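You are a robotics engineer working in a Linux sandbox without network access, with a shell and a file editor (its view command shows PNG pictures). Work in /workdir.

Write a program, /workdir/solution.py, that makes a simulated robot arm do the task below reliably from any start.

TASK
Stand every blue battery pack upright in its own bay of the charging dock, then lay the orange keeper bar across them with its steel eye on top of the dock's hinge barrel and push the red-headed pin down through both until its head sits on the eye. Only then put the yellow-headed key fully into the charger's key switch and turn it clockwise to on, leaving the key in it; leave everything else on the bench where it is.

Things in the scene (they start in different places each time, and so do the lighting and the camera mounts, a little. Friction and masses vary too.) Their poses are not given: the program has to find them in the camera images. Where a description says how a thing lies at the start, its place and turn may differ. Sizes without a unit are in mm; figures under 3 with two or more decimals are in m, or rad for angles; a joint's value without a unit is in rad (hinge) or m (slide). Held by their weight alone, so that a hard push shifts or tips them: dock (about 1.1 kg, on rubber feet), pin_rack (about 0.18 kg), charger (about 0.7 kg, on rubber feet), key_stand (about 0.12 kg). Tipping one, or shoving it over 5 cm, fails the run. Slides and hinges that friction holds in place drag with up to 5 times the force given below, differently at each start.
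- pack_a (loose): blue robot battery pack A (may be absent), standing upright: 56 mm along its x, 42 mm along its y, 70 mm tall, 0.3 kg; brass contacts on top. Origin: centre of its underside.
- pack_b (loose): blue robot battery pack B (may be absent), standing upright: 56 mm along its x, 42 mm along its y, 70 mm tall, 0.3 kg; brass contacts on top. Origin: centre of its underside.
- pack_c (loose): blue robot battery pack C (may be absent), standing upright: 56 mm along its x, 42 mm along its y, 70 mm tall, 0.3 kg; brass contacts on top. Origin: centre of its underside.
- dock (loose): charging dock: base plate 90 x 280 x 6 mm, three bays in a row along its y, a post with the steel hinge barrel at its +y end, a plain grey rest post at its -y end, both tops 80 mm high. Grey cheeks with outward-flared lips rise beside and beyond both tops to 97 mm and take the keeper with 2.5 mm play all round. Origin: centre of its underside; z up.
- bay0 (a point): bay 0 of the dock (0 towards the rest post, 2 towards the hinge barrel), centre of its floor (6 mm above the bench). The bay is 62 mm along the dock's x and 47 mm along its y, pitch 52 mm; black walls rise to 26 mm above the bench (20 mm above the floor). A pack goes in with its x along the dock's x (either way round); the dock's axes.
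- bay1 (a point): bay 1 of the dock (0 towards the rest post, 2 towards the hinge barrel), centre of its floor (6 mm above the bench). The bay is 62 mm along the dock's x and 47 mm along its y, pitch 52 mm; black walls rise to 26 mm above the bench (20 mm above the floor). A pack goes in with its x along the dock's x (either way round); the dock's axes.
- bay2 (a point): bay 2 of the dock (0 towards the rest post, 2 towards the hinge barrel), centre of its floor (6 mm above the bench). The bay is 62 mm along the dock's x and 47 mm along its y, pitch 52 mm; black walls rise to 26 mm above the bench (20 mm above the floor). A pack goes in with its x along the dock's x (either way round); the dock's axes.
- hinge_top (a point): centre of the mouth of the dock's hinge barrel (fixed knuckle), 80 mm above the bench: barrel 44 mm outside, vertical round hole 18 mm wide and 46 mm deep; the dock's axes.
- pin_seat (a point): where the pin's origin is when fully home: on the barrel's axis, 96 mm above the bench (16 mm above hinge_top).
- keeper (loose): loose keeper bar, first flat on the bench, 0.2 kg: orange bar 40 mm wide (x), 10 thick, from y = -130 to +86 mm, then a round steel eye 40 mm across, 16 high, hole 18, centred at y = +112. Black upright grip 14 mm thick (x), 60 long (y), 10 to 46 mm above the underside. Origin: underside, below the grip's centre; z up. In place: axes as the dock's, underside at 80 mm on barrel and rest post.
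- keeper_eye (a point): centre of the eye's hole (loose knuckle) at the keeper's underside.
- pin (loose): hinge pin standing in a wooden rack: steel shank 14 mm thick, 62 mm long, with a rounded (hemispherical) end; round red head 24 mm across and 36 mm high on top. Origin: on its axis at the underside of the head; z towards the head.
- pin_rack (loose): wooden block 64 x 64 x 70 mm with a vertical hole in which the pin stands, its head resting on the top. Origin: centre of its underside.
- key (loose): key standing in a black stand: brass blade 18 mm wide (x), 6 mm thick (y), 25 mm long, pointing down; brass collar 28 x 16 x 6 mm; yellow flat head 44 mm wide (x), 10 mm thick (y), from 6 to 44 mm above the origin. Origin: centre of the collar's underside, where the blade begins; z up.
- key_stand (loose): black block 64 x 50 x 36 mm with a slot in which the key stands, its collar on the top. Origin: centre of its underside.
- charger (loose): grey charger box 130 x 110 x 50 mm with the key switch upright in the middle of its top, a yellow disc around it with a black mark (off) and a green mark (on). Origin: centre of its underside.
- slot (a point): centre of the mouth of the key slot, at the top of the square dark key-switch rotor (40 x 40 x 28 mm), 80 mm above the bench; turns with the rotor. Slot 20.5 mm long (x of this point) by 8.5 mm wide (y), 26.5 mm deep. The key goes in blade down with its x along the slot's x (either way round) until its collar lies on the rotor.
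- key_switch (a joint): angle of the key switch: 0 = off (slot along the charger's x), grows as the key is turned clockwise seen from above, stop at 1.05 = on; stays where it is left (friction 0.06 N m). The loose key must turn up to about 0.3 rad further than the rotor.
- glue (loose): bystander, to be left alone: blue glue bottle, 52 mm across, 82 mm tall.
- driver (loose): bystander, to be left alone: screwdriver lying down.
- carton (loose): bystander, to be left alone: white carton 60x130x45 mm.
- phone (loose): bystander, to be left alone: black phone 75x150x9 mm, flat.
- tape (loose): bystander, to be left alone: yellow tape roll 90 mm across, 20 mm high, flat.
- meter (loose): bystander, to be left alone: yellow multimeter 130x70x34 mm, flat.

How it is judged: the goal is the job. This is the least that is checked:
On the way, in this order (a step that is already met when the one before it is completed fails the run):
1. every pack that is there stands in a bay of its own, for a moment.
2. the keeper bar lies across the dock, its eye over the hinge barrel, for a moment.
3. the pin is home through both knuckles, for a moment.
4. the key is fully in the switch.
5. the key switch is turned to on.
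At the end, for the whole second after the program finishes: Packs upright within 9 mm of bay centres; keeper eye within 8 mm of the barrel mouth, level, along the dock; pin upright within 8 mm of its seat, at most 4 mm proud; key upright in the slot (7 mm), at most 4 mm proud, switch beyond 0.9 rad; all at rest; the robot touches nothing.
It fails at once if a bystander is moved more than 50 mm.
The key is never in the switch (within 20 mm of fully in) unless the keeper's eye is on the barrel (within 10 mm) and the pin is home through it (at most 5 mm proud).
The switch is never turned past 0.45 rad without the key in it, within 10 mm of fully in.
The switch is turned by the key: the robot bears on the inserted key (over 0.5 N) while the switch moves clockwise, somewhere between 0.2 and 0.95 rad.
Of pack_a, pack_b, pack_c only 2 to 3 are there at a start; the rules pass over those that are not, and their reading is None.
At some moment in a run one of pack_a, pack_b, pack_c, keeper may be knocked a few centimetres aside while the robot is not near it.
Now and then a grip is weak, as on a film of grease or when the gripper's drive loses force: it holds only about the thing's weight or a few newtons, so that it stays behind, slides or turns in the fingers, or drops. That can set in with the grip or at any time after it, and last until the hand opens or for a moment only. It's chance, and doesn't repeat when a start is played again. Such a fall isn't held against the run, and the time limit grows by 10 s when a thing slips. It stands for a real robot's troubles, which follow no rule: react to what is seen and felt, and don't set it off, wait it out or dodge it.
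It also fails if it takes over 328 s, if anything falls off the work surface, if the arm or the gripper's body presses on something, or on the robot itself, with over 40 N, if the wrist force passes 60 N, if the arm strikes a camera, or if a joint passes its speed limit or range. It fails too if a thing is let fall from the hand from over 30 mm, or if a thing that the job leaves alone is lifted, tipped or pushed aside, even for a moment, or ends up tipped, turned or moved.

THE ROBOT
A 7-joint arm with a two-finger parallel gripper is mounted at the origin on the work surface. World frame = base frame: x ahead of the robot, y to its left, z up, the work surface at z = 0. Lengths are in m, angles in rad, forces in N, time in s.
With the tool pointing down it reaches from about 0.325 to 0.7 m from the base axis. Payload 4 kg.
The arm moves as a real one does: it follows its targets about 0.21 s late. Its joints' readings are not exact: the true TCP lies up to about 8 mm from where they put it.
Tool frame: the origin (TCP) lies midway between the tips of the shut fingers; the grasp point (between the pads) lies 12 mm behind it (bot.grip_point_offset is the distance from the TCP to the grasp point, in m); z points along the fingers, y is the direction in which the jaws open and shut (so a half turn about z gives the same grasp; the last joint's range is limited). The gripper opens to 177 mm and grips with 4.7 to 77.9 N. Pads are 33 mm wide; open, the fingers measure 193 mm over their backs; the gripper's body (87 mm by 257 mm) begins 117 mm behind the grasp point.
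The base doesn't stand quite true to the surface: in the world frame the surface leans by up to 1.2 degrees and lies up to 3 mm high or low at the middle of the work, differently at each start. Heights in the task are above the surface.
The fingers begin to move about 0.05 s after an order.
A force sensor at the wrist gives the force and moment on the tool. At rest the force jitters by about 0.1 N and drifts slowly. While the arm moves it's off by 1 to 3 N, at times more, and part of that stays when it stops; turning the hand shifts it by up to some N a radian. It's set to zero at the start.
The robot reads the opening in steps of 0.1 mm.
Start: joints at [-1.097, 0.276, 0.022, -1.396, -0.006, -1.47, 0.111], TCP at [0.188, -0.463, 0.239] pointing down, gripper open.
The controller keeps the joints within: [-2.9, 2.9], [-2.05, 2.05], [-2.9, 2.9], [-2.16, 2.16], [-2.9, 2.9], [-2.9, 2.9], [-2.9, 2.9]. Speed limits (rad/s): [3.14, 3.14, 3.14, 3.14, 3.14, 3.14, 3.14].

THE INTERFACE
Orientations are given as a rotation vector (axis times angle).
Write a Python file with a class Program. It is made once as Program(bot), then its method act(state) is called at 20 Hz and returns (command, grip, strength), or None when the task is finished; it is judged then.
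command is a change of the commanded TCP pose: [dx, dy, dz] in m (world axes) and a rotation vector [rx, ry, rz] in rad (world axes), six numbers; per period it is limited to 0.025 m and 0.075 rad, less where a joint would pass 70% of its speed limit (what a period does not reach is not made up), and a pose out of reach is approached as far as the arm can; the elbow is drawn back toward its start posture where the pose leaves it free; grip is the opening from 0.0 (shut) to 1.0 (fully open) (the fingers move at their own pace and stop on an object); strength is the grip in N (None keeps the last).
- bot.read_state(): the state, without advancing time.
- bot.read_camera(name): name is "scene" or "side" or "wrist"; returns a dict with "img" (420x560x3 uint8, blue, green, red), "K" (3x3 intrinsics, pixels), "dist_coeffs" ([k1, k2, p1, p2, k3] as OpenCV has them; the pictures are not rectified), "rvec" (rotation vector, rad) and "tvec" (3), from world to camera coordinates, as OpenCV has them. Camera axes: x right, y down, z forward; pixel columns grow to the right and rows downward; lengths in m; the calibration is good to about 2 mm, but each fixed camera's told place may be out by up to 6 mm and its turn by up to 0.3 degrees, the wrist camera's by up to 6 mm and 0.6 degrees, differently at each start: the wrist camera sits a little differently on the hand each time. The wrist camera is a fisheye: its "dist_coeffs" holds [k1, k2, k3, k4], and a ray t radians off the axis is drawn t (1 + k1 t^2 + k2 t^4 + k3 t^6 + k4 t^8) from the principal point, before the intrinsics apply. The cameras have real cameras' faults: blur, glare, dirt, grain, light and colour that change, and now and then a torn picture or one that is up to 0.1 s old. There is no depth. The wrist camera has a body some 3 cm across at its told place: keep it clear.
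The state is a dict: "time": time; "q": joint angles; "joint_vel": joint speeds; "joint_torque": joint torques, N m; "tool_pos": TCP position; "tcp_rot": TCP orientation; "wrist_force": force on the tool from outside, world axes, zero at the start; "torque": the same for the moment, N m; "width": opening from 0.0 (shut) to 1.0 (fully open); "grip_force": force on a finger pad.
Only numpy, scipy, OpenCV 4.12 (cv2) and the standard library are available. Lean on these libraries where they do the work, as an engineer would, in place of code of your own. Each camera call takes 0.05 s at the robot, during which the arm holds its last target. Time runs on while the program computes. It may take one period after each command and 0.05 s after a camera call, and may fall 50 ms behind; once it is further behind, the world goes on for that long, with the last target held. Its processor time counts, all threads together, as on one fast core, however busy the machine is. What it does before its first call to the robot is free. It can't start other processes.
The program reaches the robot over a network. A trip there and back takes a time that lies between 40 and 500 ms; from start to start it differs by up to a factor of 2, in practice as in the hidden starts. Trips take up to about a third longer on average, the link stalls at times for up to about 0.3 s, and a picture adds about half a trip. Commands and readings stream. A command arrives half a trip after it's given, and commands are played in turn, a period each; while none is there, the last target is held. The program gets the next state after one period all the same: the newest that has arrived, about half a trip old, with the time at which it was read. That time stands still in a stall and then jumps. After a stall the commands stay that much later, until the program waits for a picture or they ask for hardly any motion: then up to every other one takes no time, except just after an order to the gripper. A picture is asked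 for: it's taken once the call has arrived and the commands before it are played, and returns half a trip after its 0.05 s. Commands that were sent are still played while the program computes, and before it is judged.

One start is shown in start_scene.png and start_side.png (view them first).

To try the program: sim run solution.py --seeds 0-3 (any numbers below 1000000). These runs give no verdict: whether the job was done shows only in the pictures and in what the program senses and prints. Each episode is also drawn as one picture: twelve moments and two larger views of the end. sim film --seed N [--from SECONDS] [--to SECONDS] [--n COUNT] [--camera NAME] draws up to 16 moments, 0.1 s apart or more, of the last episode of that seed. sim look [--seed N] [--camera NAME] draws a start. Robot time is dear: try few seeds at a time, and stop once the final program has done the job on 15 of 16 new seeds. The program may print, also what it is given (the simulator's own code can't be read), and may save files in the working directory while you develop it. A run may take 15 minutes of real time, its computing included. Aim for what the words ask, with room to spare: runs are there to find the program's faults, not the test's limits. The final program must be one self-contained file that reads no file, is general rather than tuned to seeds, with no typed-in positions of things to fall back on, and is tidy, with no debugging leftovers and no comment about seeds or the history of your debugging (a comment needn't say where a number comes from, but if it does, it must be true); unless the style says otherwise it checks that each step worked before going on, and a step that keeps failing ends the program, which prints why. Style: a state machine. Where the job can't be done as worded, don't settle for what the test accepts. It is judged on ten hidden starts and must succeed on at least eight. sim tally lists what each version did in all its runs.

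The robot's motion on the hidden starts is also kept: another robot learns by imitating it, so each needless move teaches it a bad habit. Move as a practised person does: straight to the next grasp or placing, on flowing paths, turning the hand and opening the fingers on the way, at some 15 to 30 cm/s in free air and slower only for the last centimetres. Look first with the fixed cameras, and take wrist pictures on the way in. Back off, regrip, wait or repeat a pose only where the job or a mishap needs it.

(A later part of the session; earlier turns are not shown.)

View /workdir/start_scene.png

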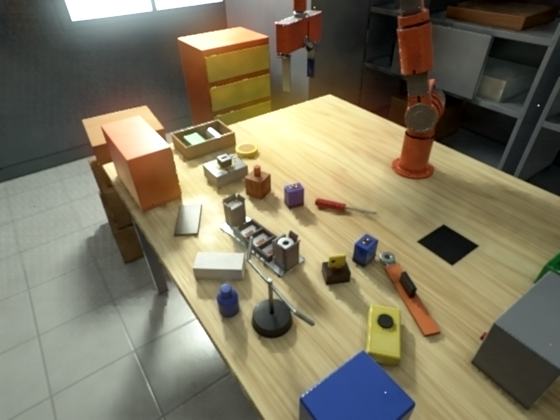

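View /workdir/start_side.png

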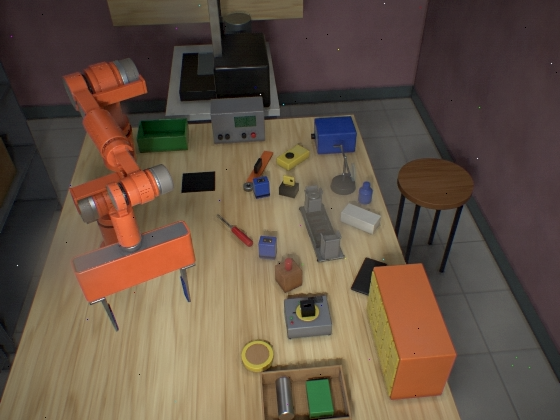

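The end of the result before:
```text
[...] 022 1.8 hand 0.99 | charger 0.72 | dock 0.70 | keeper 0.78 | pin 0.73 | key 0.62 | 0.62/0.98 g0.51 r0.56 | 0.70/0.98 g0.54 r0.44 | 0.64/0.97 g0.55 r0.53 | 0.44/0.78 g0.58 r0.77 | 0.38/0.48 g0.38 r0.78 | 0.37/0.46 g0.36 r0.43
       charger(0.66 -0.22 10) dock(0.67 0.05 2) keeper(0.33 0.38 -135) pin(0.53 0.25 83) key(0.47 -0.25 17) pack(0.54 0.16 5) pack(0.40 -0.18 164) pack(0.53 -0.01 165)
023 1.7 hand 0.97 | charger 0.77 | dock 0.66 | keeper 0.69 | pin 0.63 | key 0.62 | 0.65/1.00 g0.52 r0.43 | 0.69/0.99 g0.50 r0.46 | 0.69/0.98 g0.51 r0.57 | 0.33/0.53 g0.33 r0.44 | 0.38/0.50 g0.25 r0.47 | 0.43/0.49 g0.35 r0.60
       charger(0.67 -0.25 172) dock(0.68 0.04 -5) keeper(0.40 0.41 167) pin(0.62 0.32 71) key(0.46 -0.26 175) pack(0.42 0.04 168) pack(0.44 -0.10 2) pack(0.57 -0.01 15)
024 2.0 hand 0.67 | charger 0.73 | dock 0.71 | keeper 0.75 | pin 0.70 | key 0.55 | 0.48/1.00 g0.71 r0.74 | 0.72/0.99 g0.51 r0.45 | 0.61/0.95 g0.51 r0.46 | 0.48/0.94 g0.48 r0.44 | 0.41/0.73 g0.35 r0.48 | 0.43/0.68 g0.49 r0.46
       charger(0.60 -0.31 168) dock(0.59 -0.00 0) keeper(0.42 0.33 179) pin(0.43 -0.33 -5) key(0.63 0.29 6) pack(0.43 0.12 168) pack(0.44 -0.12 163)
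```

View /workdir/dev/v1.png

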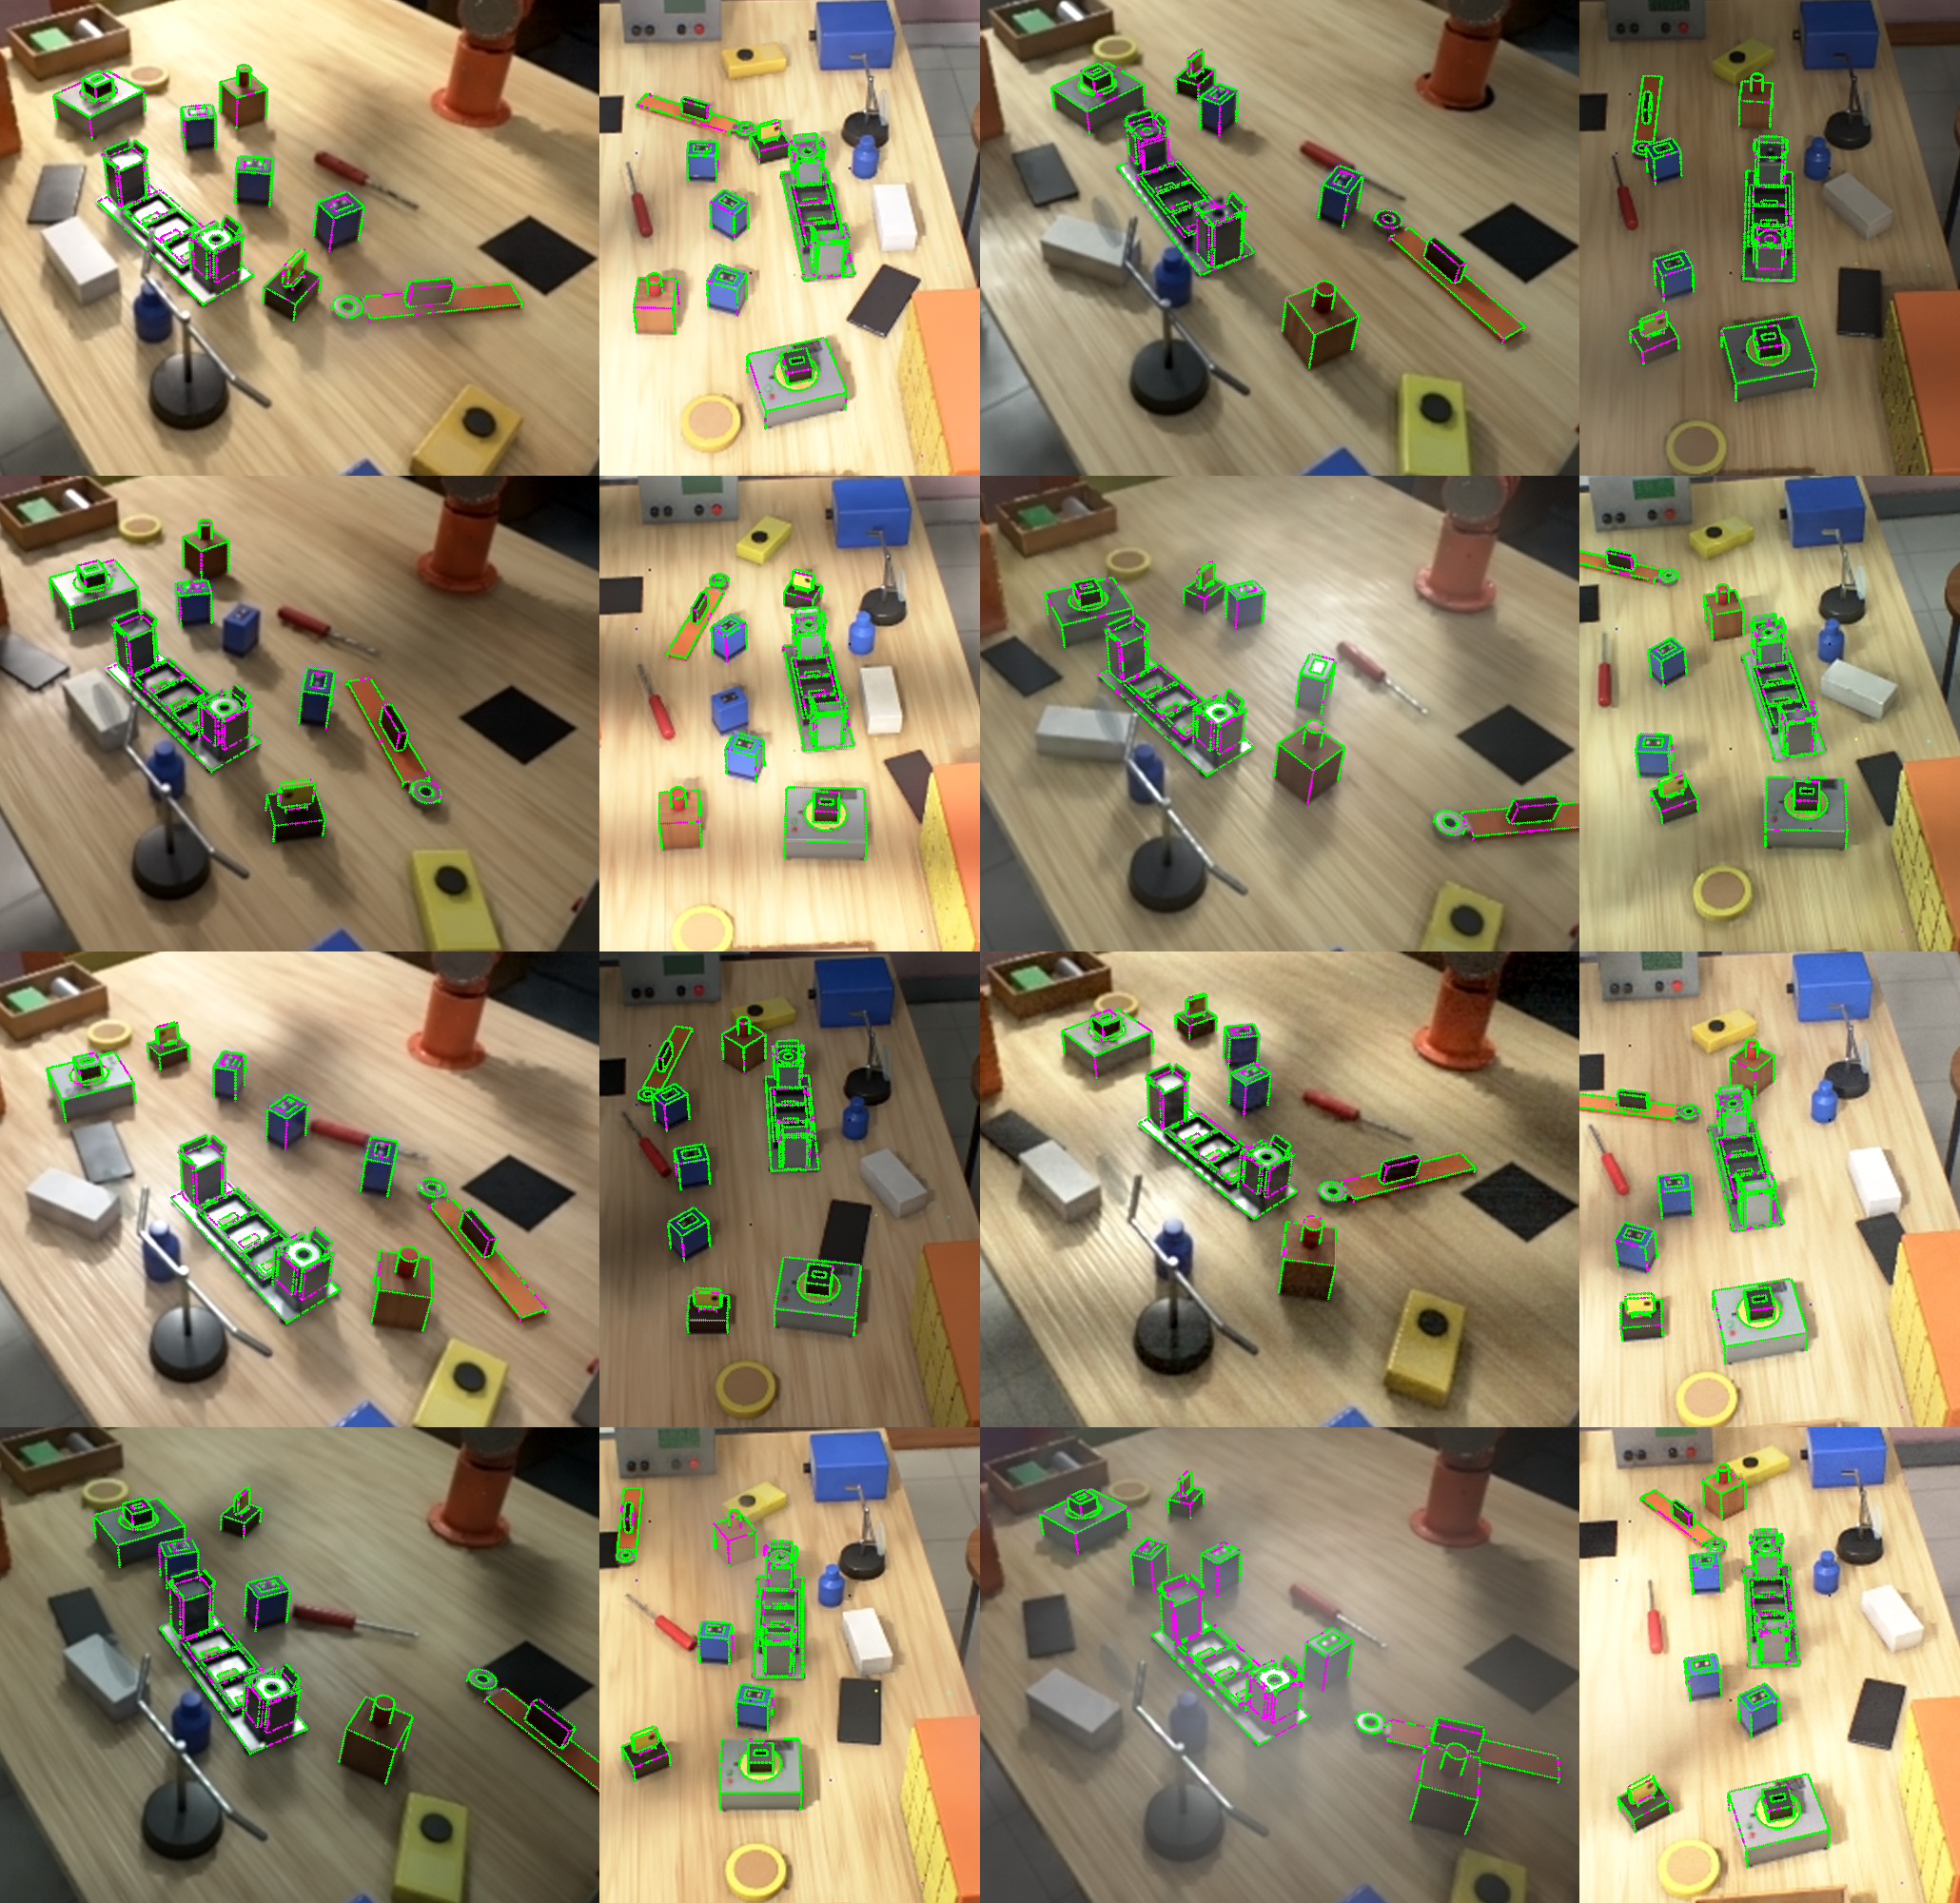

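```bash
cd /workdir/dev; python3 - <<'EOF'
s=open('p5_find.py').read()
i=s.index('    def match(self'); j=s.index('    def exclude(')
s=s[:i]+'''    def align(self, look, T, shift, turn, tolerance, ignore):
        """The best fit of the edges within a shift and turn of the pose T: (score, pose on the bench)."""
        shifts = np.linspace(-shift, shift, 15)
        turns = np.linspace(-turn, turn, 3 if look.shape.size < 0.1 else 7)
        twists = np.stack(np.meshgrid(turns, shifts, shifts, indexing="ij"), -1).reshape(-1, 3) @ np.eye(6)[[5, 0, 1]]
        cost = 0.03 * dot(twists[:, :2], twists[:, :2]).reshape(len(turns), -1) / shift ** 2
        views = []
        for picture in self.pictures:
            pixel = np.linalg.norm((self.bench @ T - picture.camera)[:3, 3]) / picture.K[0, 0]
            reach = (1.3 * shift + turn * look.shape.size) / pixel + 2
            edges = self.world.edges(picture, look.shape, self.bench @ T, reach, ignore, 60 + int(look.shape.size * 2400))
            if edges.count >= 15:
                views.append(edges.scores(twists, max(tolerance, shift / pixel / 12)).reshape(cost.shape) - cost)
        if not views:
            return 0.0, T
        scores = np.mean([view.max(1) for view in views], 0)
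        k = scores.argmax()
        twist = np.mean([twists[k * cost.shape[1] + view[k].argmax()] for view in views], 0)
        return scores[k], T @ pose(twist[:3], twist[3:])

    def match(self, look, position, yaws, ignore=()):
        """The best fit of the edges near a place, over the given turns: (score, pose on the bench)."""
        rough = [self.align(look, pose(np.r_[position, 0], Z * yaw), 21 * MM, 6 * DEG, 1.0, ignore) for yaw in yaws]
        rough = [T for _, T in sorted(rough, key=lambda fit: -fit[0])[:2]]
        if look.yaws_to_try is not None:
            rough[1:] = [rough[0] @ pose(turn=Z * np.pi), *rough[1:]]
        return max((self.align(look, T, 10 * MM, 3.5 * DEG, 0.7, ignore) for T in rough), key=lambda fit: fit[0])

'''+s[j:]
s=s.replace("np.arange(0, look.period, 15 * DEG) if","np.arange(0, look.period, 18 * DEG) if")
s=s.replace('''    return {"blue": ramp(cool - 0.5 * warm, 0.35, 0.75),''','''    vivid = np.clip(cv2.transform(cv2.log(backdrop + floor), np.float32([[-1, 0.5, 0.5]])), 0.05, 0.45)
    return {"blue": ramp(cool - 0.5 * warm, 0.1 + 0.7 * vivid, 0.3 + 1.1 * vivid),''')
s=s.replace("circle(24, 20, sides=4) + circle(24, 50, sides=4))","circle(40, 10, sides=6) + circle(40, 60, sides=6))")
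s=s.replace("        best, found = scores.max(0) * self.allowed, []","        best, found = cv2.GaussianBlur(scores.max(0), (0, 0), 1.0) * self.allowed, []")
s=s.replace('''            score, T = self.match(look, position, yaws, ignore)
            if T is not None:
                yield score, colour_score, T
''','''            if self.allowed[tuple(np.rint((position - self.grid[0, 0]) / CELL).astype(int))]:
                score, T = self.match(look, position, yaws, ignore)
                yield score, colour_score, T
''')
s=s.replace("if candidate[0] > 0.62:","if candidate[0] > 0.55:")
s=s.replace("0.35 * found[0][0]","0.4 * found[0][0]")
open('p5_find.py','w').write(s)
s=open('t1.py').read()
s=s.replace("list(F.candidates(LOOKS['pack'],6))","F.candidates(LOOKS['pack'],7)").replace("accept(k,T)\n","accept(k,T)\n        if k=='dock': out.append('flip %.2f'%F.align(LOOKS[k],T@pose(turn=Z*np.pi),.01,.06,.7,w.things[-1:])[0])\n",1)
s=s.replace("if s>g+.02 and s>.48: accept('pack',T)","if s>g and s>.45: accept('pack',T)\n        elif g>.45: accept('glue',F.match(LOOKS['glue'],T[:2,3],[0])[1])")
open('t1.py','w').write(s)
EOF
export OPENBLAS_NUM_THREADS=1; python3 t1.py | grep -v '^   '; python3 -m cProfile -s tottime t1.py | grep -A22 tottime
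```

```text
001 1.9 hand 0.97 | charger 0.67 | dock 0.65 | flip 0.59 | keeper 0.67 | pin 0.69 | key 0.61 | 0.66/0.85 g0.41 r0.49 | 0.69/0.84 g0.47 r0.53 | 0.65/0.79 g0.42 r0.52 | 0.40/0.70 g0.54 r0.77 | 0.36/0.42 g0.43 r0.51 | 0.46/0.40 g0.35 r0.53
002 1.8 hand 0.98 | charger 0.69 | dock 0.68 | flip 0.65 | keeper 0.59 | pin 0.58 | key 0.63 | 0.67/0.86 g0.39 r0.47 | 0.41/0.73 g0.69 r0.76 | 0.68/0.54 g0.45 r0.43 | 0.35/0.38 g0.34 r0.74 | 0.38/0.35 g0.37 r0.79 | 0.42/0.35 g0.37 r0.46
003 1.9 hand 1.00 | charger 0.67 | dock 0.63 | flip 0.61 | keeper 0.70 | pin 0.65 | key 0.65 | 0.63/0.85 g0.40 r0.42 | 0.65/0.78 g0.43 r0.54 | 0.64/0.77 g0.41 r0.44 | 0.38/0.68 g0.62 r0.78 | 0.32/0.39 g0.53 r0.53 | 0.34/0.38 g0.37 r0.75 | 0.37/0.35 g0.40 r0.44
004 2.0 hand 0.99 | charger 0.69 | dock 0.65 | flip 0.62 | keeper 0.72 | pin 0.65 | key 0.61 | 0.67/0.76 g0.49 r0.48 | 0.69/0.72 g0.38 r0.45 | 0.39/0.70 g0.55 r0.77 | 0.53/0.42 g0.33 r0.44 | 0.34/0.39 g0.31 r0.79 | 0.35/0.37 g0.37 r0.75 | 0.41/0.34 g0.47 r0.49
005 2.3 hand 0.66 | charger 0.64 | dock 0.65 | flip 0.59 | keeper 0.68 | pin 0.71 | key 0.66 | 0.70/0.77 g0.47 r0.43 | 0.37/0.76 g0.58 r0.74 | 0.71/0.47 g0.46 r0.43 | 0.29/0.41 g0.30 r0.71 | 0.35/0.37 g0.35 r0.76 | 0.29/0.33 g0.29 r0.77 | 0.37/0.31 g0.34 r0.72
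006 2.1 hand 0.99 | charger 0.69 | dock 0.66 | flip 0.63 | keeper 0.62 | pin 0.74 | key 0.64 | 0.42/0.79 g0.65 r0.76 | 0.65/0.76 g0.33 r0.54 | 0.65/0.61 g0.38 r0.56 | 0.35/0.42 g0.67 r0.78 | 0.38/0.39 g0.48 r0.54 | 0.36/0.34 g0.42 r0.75 | 0.36/0.32 g0.25 r0.55
007 1.9 hand 1.00 | charger 0.67 | dock 0.65 | flip 0.62 | keeper 0.68 | pin 0.61 | key 0.67 | 0.70/0.86 g0.43 r0.48 | 0.64/0.83 g0.43 r0.46 | 0.34/0.72 g0.61 r0.71 | 0.30/0.39 g0.20 r0.46 | 0.28/0.39 g0.28 r0.75 | 0.41/0.36 g0.29 r0.47 | 0.37/0.35 g0.31 r0.70
008 1.9 hand 0.99 | charger 0.71 | dock 0.65 | flip 0.62 | keeper 0.69 | pin 0.70 | key 0.65 | 0.65/0.90 g0.45 r0.51 | 0.70/0.89 g0.39 r0.50 | 0.66/0.87 g0.39 r0.44 | 0.41/0.72 g0.58 r0.78 | 0.23/0.46 g0.32 r0.48 | 0.40/0.44 g0.35 r0.77
009 1.9 hand 1.00 | charger 0.65 | dock 0.62 | flip 0.59 | keeper 0.61 | pin 0.63 | key 0.63 | 0.65/0.76 g0.45 r0.50 | 0.73/0.72 g0.41 r0.52 | 0.76/0.66 g0.43 r0.54 | 0.41/0.64 g0.56 r0.81 | 0.32/0.37 g0.36 r0.54 | 0.31/0.33 g0.41 r0.50
010 1.8 hand 0.98 | charger 0.69 | dock 0.65 | flip 0.64 | keeper 0.67 | pin 0.72 | key 0.58 | 0.45/0.79 g0.63 r0.75 | 0.62/0.76 g0.38 r0.46 | 0.70/0.75 g0.42 r0.48 | 0.39/0.46 g0.38 r0.74 | 0.42/0.34 g0.65 r0.75 | 0.48/0.33 g0.51 r0.47
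011 2.0 hand 0.98 | charger 0.76 | dock 0.63 | flip 0.61 | keeper 0.72 | pin 0.72 | key 0.65 | 0.69/0.83 g0.39 r0.51 | 0.60/0.83 g0.41 r0.49 | 0.69/0.82 g0.45 r0.53 | 0.42/0.75 g0.60 r0.77 | 0.40/0.47 g0.39 r0.74 | 0.40/0.43 g0.36 r0.50 | 0.39/0.39 g0.49 r0.52
012 1.8 hand 0.99 | charger 0.67 | dock 0.59 | flip 0.57 | keeper 0.60 | pin 0.68 | key 0.65 | 0.42/0.65 g0.61 r0.76 | 0.71/0.54 g0.51 r0.43 | 0.70/0.45 g0.46 r0.45 | 0.35/0.36 g0.40 r0.74 | 0.30/0.35 g0.32 r0.78 | 0.35/0.26 g0.47 r0.44
013 2.0 hand 0.99 | charger 0.73 | dock 0.64 | flip 0.61 | keeper 0.70 | pin 0.70 | key 0.70 | 0.63/0.84 g0.39 r0.44 | 0.68/0.80 g0.38 r0.44 | 0.65/0.73 g0.42 r0.46 | 0.43/0.67 g0.59 r0.77 | 0.38/0.44 g0.58 r0.78 | 0.37/0.36 g0.41 r0.46 | 0.22/0.34 g0.24 r0.43
014 2.1 hand 0.99 | charger 0.64 | dock 0.65 | flip 0.60 | keeper 0.68 | pin 0.69 | key 0.74 | 0.69/0.83 g0.46 r0.45 | 0.67/0.74 g0.42 r0.42 | 0.42/0.67 g0.67 r0.76 | 0.35/0.46 g0.45 r0.45 | 0.29/0.40 g0.25 r0.80 | 0.37/0.37 g0.46 r0.46 | 0.40/0.34 g0.41 r0.42
015 2.7 hand 0.93 | charger 0.55 | dock 0.38 | flip 0.35 | keeper 0.68 | pin 0.55 | key 0.61 | 0.66/0.84 g0.44 r0.50 | 0.40/0.82 g0.62 r0.75 | 0.62/0.78 g0.46 r0.58 | 0.43/0.42 g0.34 r0.59 | 0.33/0.40 g0.38 r0.78 | 0.39/0.40 g0.35 r0.70 | 0.41/0.37 g0.45 r0.49
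016 2.2 hand 0.94 | charger 0.67 | dock 0.56 | flip 0.54 | keeper 0.59 | pin 0.57 | key 0.66 | 0.65/0.48 g0.40 r0.49 | 0.62/0.47 g0.39 r0.52 | 0.63/0.46 g0.35 r0.60 | 0.35/0.43 g0.56 r0.74 | 0.31/0.27 g0.32 r0.51 | 0.24/0.26 g0.50 r0.75 | 0.32/0.22 g0.32 r0.60
017 2.3 hand 0.83 | charger 0.62 | dock 0.68 | flip 0.64 | keeper 0.66 | pin 0.62 | key 0.55 | 0.66/0.84 g0.43 r0.49 | 0.64/0.83 g0.40 r0.44 | 0.43/0.70 g0.62 r0.76 | 0.35/0.44 g0.34 r0.50 | 0.38/0.40 g0.40 r0.73 | 0.44/0.35 g0.40 r0.45 | 0.37/0.35 g0.34 r0.78
018 2.6 hand 0.98 | charger 0.57 | dock 0.64 | flip 0.62 | keeper 0.71 | pin 0.68 | key 0.54 | 0.70/0.82 g0.42 r0.53 | 0.69/0.66 g0.41 r0.56 | 0.62/0.60 g0.40 r0.48 | 0.47/0.58 g0.66 r0.75 | 0.46/0.37 g0.41 r0.55 | 0.41/0.36 g0.31 r0.52 | 0.28/0.33 g0.23 r0.57
019 1.5 hand 0.93 | charger 0.73 | dock 0.70 | flip 0.65 | keeper 0.73 | pin 0.70 | key 0.66 | 0.65/0.85 g0.44 r0.48 | 0.68/0.81 g0.47 r0.46 | 0.42/0.71 g0.68 r0.76 | 0.38/0.42 g0.34 r0.75
020 1.8 hand 1.00 | charger 0.71 | dock 0.61 | flip 0.60 | keeper 0.61 | pin 0.70 | key 0.67 | 0.64/0.91 g0.41 r0.46 | 0.65/0.90 g0.42 r0.45 | 0.71/0.80 g0.44 r0.58 | 0.39/0.78 g0.62 r0.76 | 0.37/0.45 g0.43 r0.75 | 0.34/0.39 g0.34 r0.57
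021 2.1 hand 1.00 | charger 0.63 | dock 0.55 | flip 0.54 | keeper 0.55 | pin 0.63 | key 0.66 | 0.61/0.65 g0.40 r0.54 | 0.59/0.55 g0.33 r0.46 | 0.68/0.51 g0.41 r0.53 | 0.44/0.48 g0.59 r0.78 | 0.27/0.32 g0.26 r0.43 | 0.34/0.28 g0.49 r0.76 | 0.32/0.28 g0.28 r0.52
022 2.2 hand 0.99 | charger 0.69 | dock 0.66 | flip 0.65 | keeper 0.72 | pin 0.68 | key 0.66 | 0.65/0.87 g0.45 r0.56 | 0.68/0.85 g0.46 r0.53 | 0.65/0.79 g0.47 r0.44 | 0.43/0.69 g0.58 r0.78 | 0.39/0.41 g0.39 r0.76 | 0.34/0.39 g0.32 r0.52 | 0.28/0.36 g0.23 r0.51
023 2.3 hand 0.97 | charger 0.77 | dock 0.67 | flip 0.63 | keeper 0.73 | pin 0.65 | key 0.66 | 0.68/0.90 g0.43 r0.43 | 0.72/0.88 g0.41 r0.46 | 0.67/0.86 g0.42 r0.57 | 0.37/0.39 g0.46 r0.47 | 0.22/0.39 g0.30 r0.56 | 0.36/0.37 g0.39 r0.42
024 1.9 hand 0.67 | charger 0.71 | dock 0.68 | flip 0.65 | keeper 0.73 | pin 0.68 | key 0.65 | 0.66/0.91 g0.43 r0.45 | 0.67/0.84 g0.40 r0.46 | 0.64/0.84 g0.44 r0.46 | 0.43/0.76 g0.70 r0.75 | 0.35/0.63 g0.41 r0.46 | 0.40/0.42 g0.46 r0.46 | 0.37/0.40 g0.36 r0.74
   ncalls  tottime  percall  cumtime  percall filename:lineno(function)
    42832   13.995    0.000   13.995    0.000 {remap}
   317762    6.791    0.000    6.791    0.000 {method 'reduce' of 'numpy.ufunc' objects}
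     8266    4.988    0.001   27.169    0.003 <string>:284(__init__)
    17700    2.282    0.000    3.895    0.000 <string>:159(hides)
    32568    2.006    0.000    7.997    0.000 <string>:306(<genexpr>)
      144    1.991    0.014    4.998    0.035 <string>:631(proposals)
     8776    1.794    0.000   11.308    0.001 <string>:320(scores)
       48    1.599    0.033    5.753    0.120 <string>:702(overlay)
     8266    1.423    0.000    6.222    0.001 <string>:457(hidden)
    35400    1.419    0.000    1.419    0.000 {method 'reduceat' of 'numpy.ufunc' objects}
     8266    1.416    0.000    5.943    0.001 <string>:169(visible_edges)
   126669    1.354    0.000    1.354    0.000 <string>:38(apply)
     9106    1.297    0.000    1.772    0.000 <string>:254(project)
   108027    1.274    0.000    1.984    0.000 <string>:31(inverse)
   105049    1.186    0.000    6.115    0.000 _linalg.py:2623(norm)
    16284    0.918    0.000    0.918    0.000 {method 'partition' of 'numpy.ndarray' objects}
    27202    0.906    0.000    2.857    0.000 numeric.py:1556(cross)
      609    0.821    0.001    1.180    0.002 <string>:330(fit)
        3    0.776    0.259    0.776    0.259 {imwrite}
    28818    0.721    0.000    0.983    0.000 _index_tricks_impl.py:344(__getitem__)
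   163568    0.681    0.000    0.990    0.000 numeric.py:1420(normalize_axis_tuple)
    70327    0.681    0.000    2.188    0.000 <string>:50(unit)
```

```bash
cd /workdir/dev; cat > t2.py <<'EOF'
from lib import *
exec(''.join(open(f).read() for f in 'p1_geom.py p2_models.py p3_view.py p4_world.py p5_find.py viz.py'.split()))
def setup(P):
    w=World()
    for p in P: w.take_in(p)
    w.measure(P[2],w.hand)
    F=Finder(w,P[:2])
    def accept(k,T0):
        for kind,T in LOOKS[k].members:
            t=w.add(kind,w.bench,T0@T,spread((5,5,.1),(.05,.05,4))); F.exclude(t)
            for p in P[:2]: w.measure(p,t)
    return w,F,accept
def hole(w,p,dock,y):
    ring=apply(dock.pose,np.array(circle(30,80,y=y,sides=12)+circle(7,80,y=y,sides=6))*MM)
    v=sample(p.colours,p.project(apply(inverse(w.cameras[p.name].pose),ring))[None])[0,:,0]
    return (np.percentile(v[:12],35)-np.median(v[12:]))/(v.mean()+10)
for f in sorted(glob.glob('data/s0*.pkl')):
    P=[Picture(*p) for p in pickle.load(open(f,'rb'))['pics'][:3]]
    w,F,accept=setup(P)
    for k in 'charger dock'.split(): accept(k,F.best(LOOKS[k])[1])
    print(f[-7:-4],np.array([hole(w,p,w.things[-1],y) for y in (112,-112) for p in P[:2]]).round(2))
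P=[Picture(*p) for p in pickle.load(open('data/close0.pkl','rb'))['pics']]
w,F,accept=setup([P[0],P[2],P[4]])
for k in 'charger dock keeper pin key'.split(): accept(k,F.best(LOOKS[k])[1])
for s,c,T in F.candidates(LOOKS['pack'],4):
    if s>.55 and (w.bench.pose@T)[1,3]>-.05: accept('pack',T)
for rep in range(2):
  for i in [5]+list(range(7,42,3)):
    p=P[i]; w.take_in(p); r=[]
    for t in [w.hand]+w.things:
        if np.linalg.norm(t.pose[:3,3]-p.camera[:3,3])<.5: m=w.measure(p,t); r.append('%s %s'%(t.kind[:3],'-' if m is None else '%.2f'%m))
    e=w.joint_twists@w.joint_errors; rd=p.told@inverse(w.mount); h0=pose(e[:3],e[3:])@rd
    d=inverse(h0)@w.hand.pose
    print(i,(h0-rd)[:3,3]/MM,'play',d[:3,3]/MM,rotvec(d[:3,:3])/DEG,' '.join(r))
print(w.joint_errors,np.sqrt(np.diag(w.P)[:7]),w.bench.local[:3,3],rotvec(w.bench.local[:3,:3])/DEG)
n,c,st=pickle.load(open('data/close0.pkl','rb'))['pics'][-1]
w.take_in(Picture(n,c,st)); print('tcp above bench at 20N',(inverse(w.bench.pose)@w.hand.pose)[:3,3],st['tool_pos'])
EOF
export OPENBLAS_NUM_THREADS=1; python3 t2.py
```

```text
001 [ 0.74  0.53 -0.28 -0.35]
002 [ 0.73  0.52 -0.36 -0.05]
003 [ 0.94  0.57 -0.3  -0.06]
004 [ 0.87  0.58 -0.29 -0.07]
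005 [ 1.26  0.62 -0.32 -0.08]
006 [ 0.38  0.1  -0.26 -0.22]
007 [ 0.85  0.64 -0.52 -0.15]
008 [ 0.56  0.16 -0.22 -0.17]
009 [ 1.1   0.5  -0.1  -0.07]
010 [ 0.91  0.61 -0.38 -0.06]
011 [ 1.02  0.44 -0.63 -0.11]
012 [ 0.81  0.56 -0.14 -0.26]
013 [ 1.01  0.65 -0.29 -0.06]
014 [ 1.18  0.38 -0.28 -0.07]
015 [-0.14 -0.22  0.21 -0.01]
016 [ 0.61  0.52 -0.13 -0.26]
017 [ 0.77  0.36 -0.25 -0.06]
018 [ 1.08  0.55 -0.49 -0.08]
019 [ 0.71  0.44 -0.33 -0.06]
020 [ 0.78  0.64 -0.25 -0.07]
021 [ 0.44  0.2  -0.09 -0.03]
022 [ 0.54  0.63 -0.35 -0.1 ]
023 [ 0.99  0.48 -0.37 -0.05]
024 [ 0.74  0.54 -0.37 -0.11]
5 [ 0.1648  2.6052 -0.8079] play [-0.1487  0.008  -0.048 ] [ 0.0044 -0.0049 -0.0107] han 1.00 pin 0.79
7 [-5.1252 -1.1546 -0.2366] play [-0.7072  0.2417  0.2302] [-0.045  -0.0179 -0.0118] han 1.00 cha 0.91 rot 1.00 rac 1.00 pin 0.90 pac 0.96
10 [-5.1837 -2.3887 -0.1232] play [-0.2166  0.1899  0.578 ] [-0.0141  0.0056 -0.0122] han 1.00 cha 0.95 rot 1.00 doc 0.93 rac 0.99 pin 0.91 pac 0.96
13 [-4.4952 -4.7596 -0.6038] play [0.6375 0.0042 0.1598] [-0.0385 -0.0051 -0.0233] han 1.00 cha 0.94 rot 0.96 doc 0.92 rac - pin - pac 0.98
16 [-4.0132 -5.15   -1.1236] play [ 0.1679 -0.7204  0.458 ] [-0.0497 -0.0196 -0.0194] han 0.97 cha 0.84 rot 0.97 doc 0.92 rac 1.00 pin 0.97 pac 1.00 pac -
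19 [-2.5987 -5.4218 -1.3364] play [0.755  0.0627 0.5064] [ 0.0128  0.0103 -0.0038] han 1.00 cha 1.00 rot - doc 0.91 rac - pin - key - pac 0.97 pac -
22 [-0.9697 -5.3349 -0.5134] play [ 0.6045  0.3109 -0.004 ] [ 0.039   0.0967 -0.0082] han 0.99 cha - rot - doc 0.96 kee 1.00 pin - sta - key - pac 0.98 pac 0.96
25 [-0.0209 -5.1212  0.0661] play [ 0.5842  0.1904 -0.0783] [-0.0361  0.0544  0.0021] han 1.00 cha - rot - doc 0.96 kee 0.99 sta 0.76 key - pac 1.00 pac 0.95
28 [-0.2748 -4.8617  0.1877] play [0.2293 0.1326 0.0696] [ 0.0074  0.0695 -0.0001] han 0.99 cha - rot - doc 0.92 sta 0.79 key 0.96 pac 1.00 pac 0.94
31 [ 0.9842 -5.0148  1.2733] play [ 1.2098 -0.0773  0.4131] [ 0.0687 -0.02   -0.0234] han 0.99 cha 0.74 rot 0.90 doc 0.91 kee 1.00 pin - sta 0.82 key 0.77 pac - pac -
34 [ 3.1037 -4.6741  0.826 ] play [1.0783 0.0058 0.1935] [-0.0226  0.0065  0.0137] han 1.00 kee 1.00 sta 1.00 key 0.99 pac - pac 1.00
37 [ 4.4885 -3.5337  0.9936] play [ 0.3519 -0.1954 -0.2624] [ 0.0207  0.0349 -0.0597] han 1.00 kee 0.95 sta 0.99 key 0.85 pac 1.00 pac 0.76
40 [ 3.2664 -2.8659  1.2895] play [ 0.1523 -0.6916  0.5492] [ 0.004  -0.0343  0.0549] han 1.00 doc 0.94 kee 0.99 sta - key - pac 0.74 pac 0.85
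5 [-4.0939 -2.8878  1.4004] play [0.4169 0.358  0.3603] [-0.0404  0.0261  0.0227] han 1.00 pin 0.97
7 [-1.8045 -3.9224  1.058 ] play [-0.9189  0.2709 -0.1477] [-0.0343 -0.0002  0.0639] han 1.00 cha 0.98 rot 1.00 rac 1.00 pin 0.97 pac 0.98
10 [-1.5224 -4.8071  1.2902] play [-0.3879  0.4634  0.4935] [ 0.0011 -0.0006  0.0392] han 1.00 cha 0.93 rot 1.00 doc 0.90 rac 0.99 pin 0.93 pac 0.96
13 [-1.2422 -5.9685  1.782 ] play [ 0.5604  0.4061 -0.4508] [-0.0343 -0.0154 -0.0229] han 0.98 cha 0.93 rot 0.96 doc 0.90 rac - pin - pac 0.96
16 [-1.2954 -6.4492  1.7324] play [ 0.1208 -0.4795  0.0211] [-0.0162 -0.0241 -0.028 ] han 0.97 cha 0.84 rot 0.97 doc 0.89 rac 0.99 pin 1.00 pac 1.00 pac -
19 [-0.2016 -6.5918  1.74  ] play [ 0.6169 -0.2236  0.3517] [ 0.012   0.0116 -0.0261] han 1.00 cha 1.00 rot - doc 0.91 rac - pin - key - pac 0.99 pac -
22 [ 1.1799 -6.4961  1.7923] play [ 0.2543 -0.2184 -0.1679] [ 0.0566  0.0593 -0.0094] han 0.99 cha - rot - doc 0.97 kee 1.00 pin - sta - key - pac 0.98 pac 0.96
25 [ 1.7496 -6.3545  1.9387] play [ 0.3057 -0.2701 -0.2063] [-0.0201  0.0394 -0.0152] han 1.00 cha - rot - doc 0.98 kee 0.99 sta 0.78 key - pac 1.00 pac 0.96
28 [ 0.9248 -6.175   2.065 ] play [ 0.1776 -0.1788 -0.1553] [ 0.0198  0.0697 -0.0295] han 0.99 cha - rot - doc 0.92 sta 0.79 key 0.96 pac 1.00 pac 0.96
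31 [ 2.2495 -5.7207  2.2498] play [0.6435 0.187  0.3596] [ 0.0557 -0.0292 -0.0154] han 0.99 cha 0.74 rot 0.91 doc 0.92 kee 1.00 pin - sta 0.81 key 0.82 pac - pac -
34 [ 4.0905 -4.6718  2.0433] play [0.8418 0.175  0.1535] [-0.0243  0.0018 -0.0001] han 1.00 kee 1.00 sta 1.00 key 1.00 pac - pac 1.00
37 [ 5.0962 -3.2761  1.8292] play [ 0.1977  0.0253 -0.2109] [ 0.0098  0.0291 -0.068 ] han 1.00 kee 0.94 sta 0.99 key 0.85 pac 1.00 pac 0.75
40 [ 3.7576 -2.6932  1.625 ] play [ 0.0638 -0.5361  0.6447] [-0.0235 -0.0393  0.0589] han 1.00 doc 0.96 kee 0.99 sta - key - pac 0.74 pac 0.83
[-0.0038 -0.0019 -0.006   0.0022 -0.0008  0.0017 -0.0074] [0.0017 0.0014 0.0014 0.0015 0.001  0.0016 0.0011] [ 0.5    -0.      0.0032] [ 0.7046 -0.1299 -0.0077]
tcp above bench at 20N [-0.1381  0.1744  0.0028] [0.3581 0.177  0.0061]
```

```bash
cd /workdir/dev; cat > t.py <<'EOF'
from lib import *
d=pickle.load(open('data/close0.pkl','rb')); P=d['pics']
ims=[]
for i,sl in ((0,(slice(80,370),slice(70,330))),(2,(slice(110,400),slice(280,540)))):
    n,c,_=P[i]; im=cv2.resize(c['img'],None,fx=3,fy=3,interpolation=cv2.INTER_CUBIC)
    ims.append(im[sl[0].start*3:sl[0].stop*3,sl[1].start*3:sl[1].stop*3])
cv2.imwrite('v.png',np.hstack(ims))
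rows=[]
for z in (.15,.2,.25):
    rows.append(np.hstack([top(*P[i][:2],z,x0=.6,x1=1.0,res=.002) for i in (0,2,13)]))
cv2.imwrite('v.png',np.vstack(rows))
EOF
python3 t.py
```

View /workdir/dev/v.png

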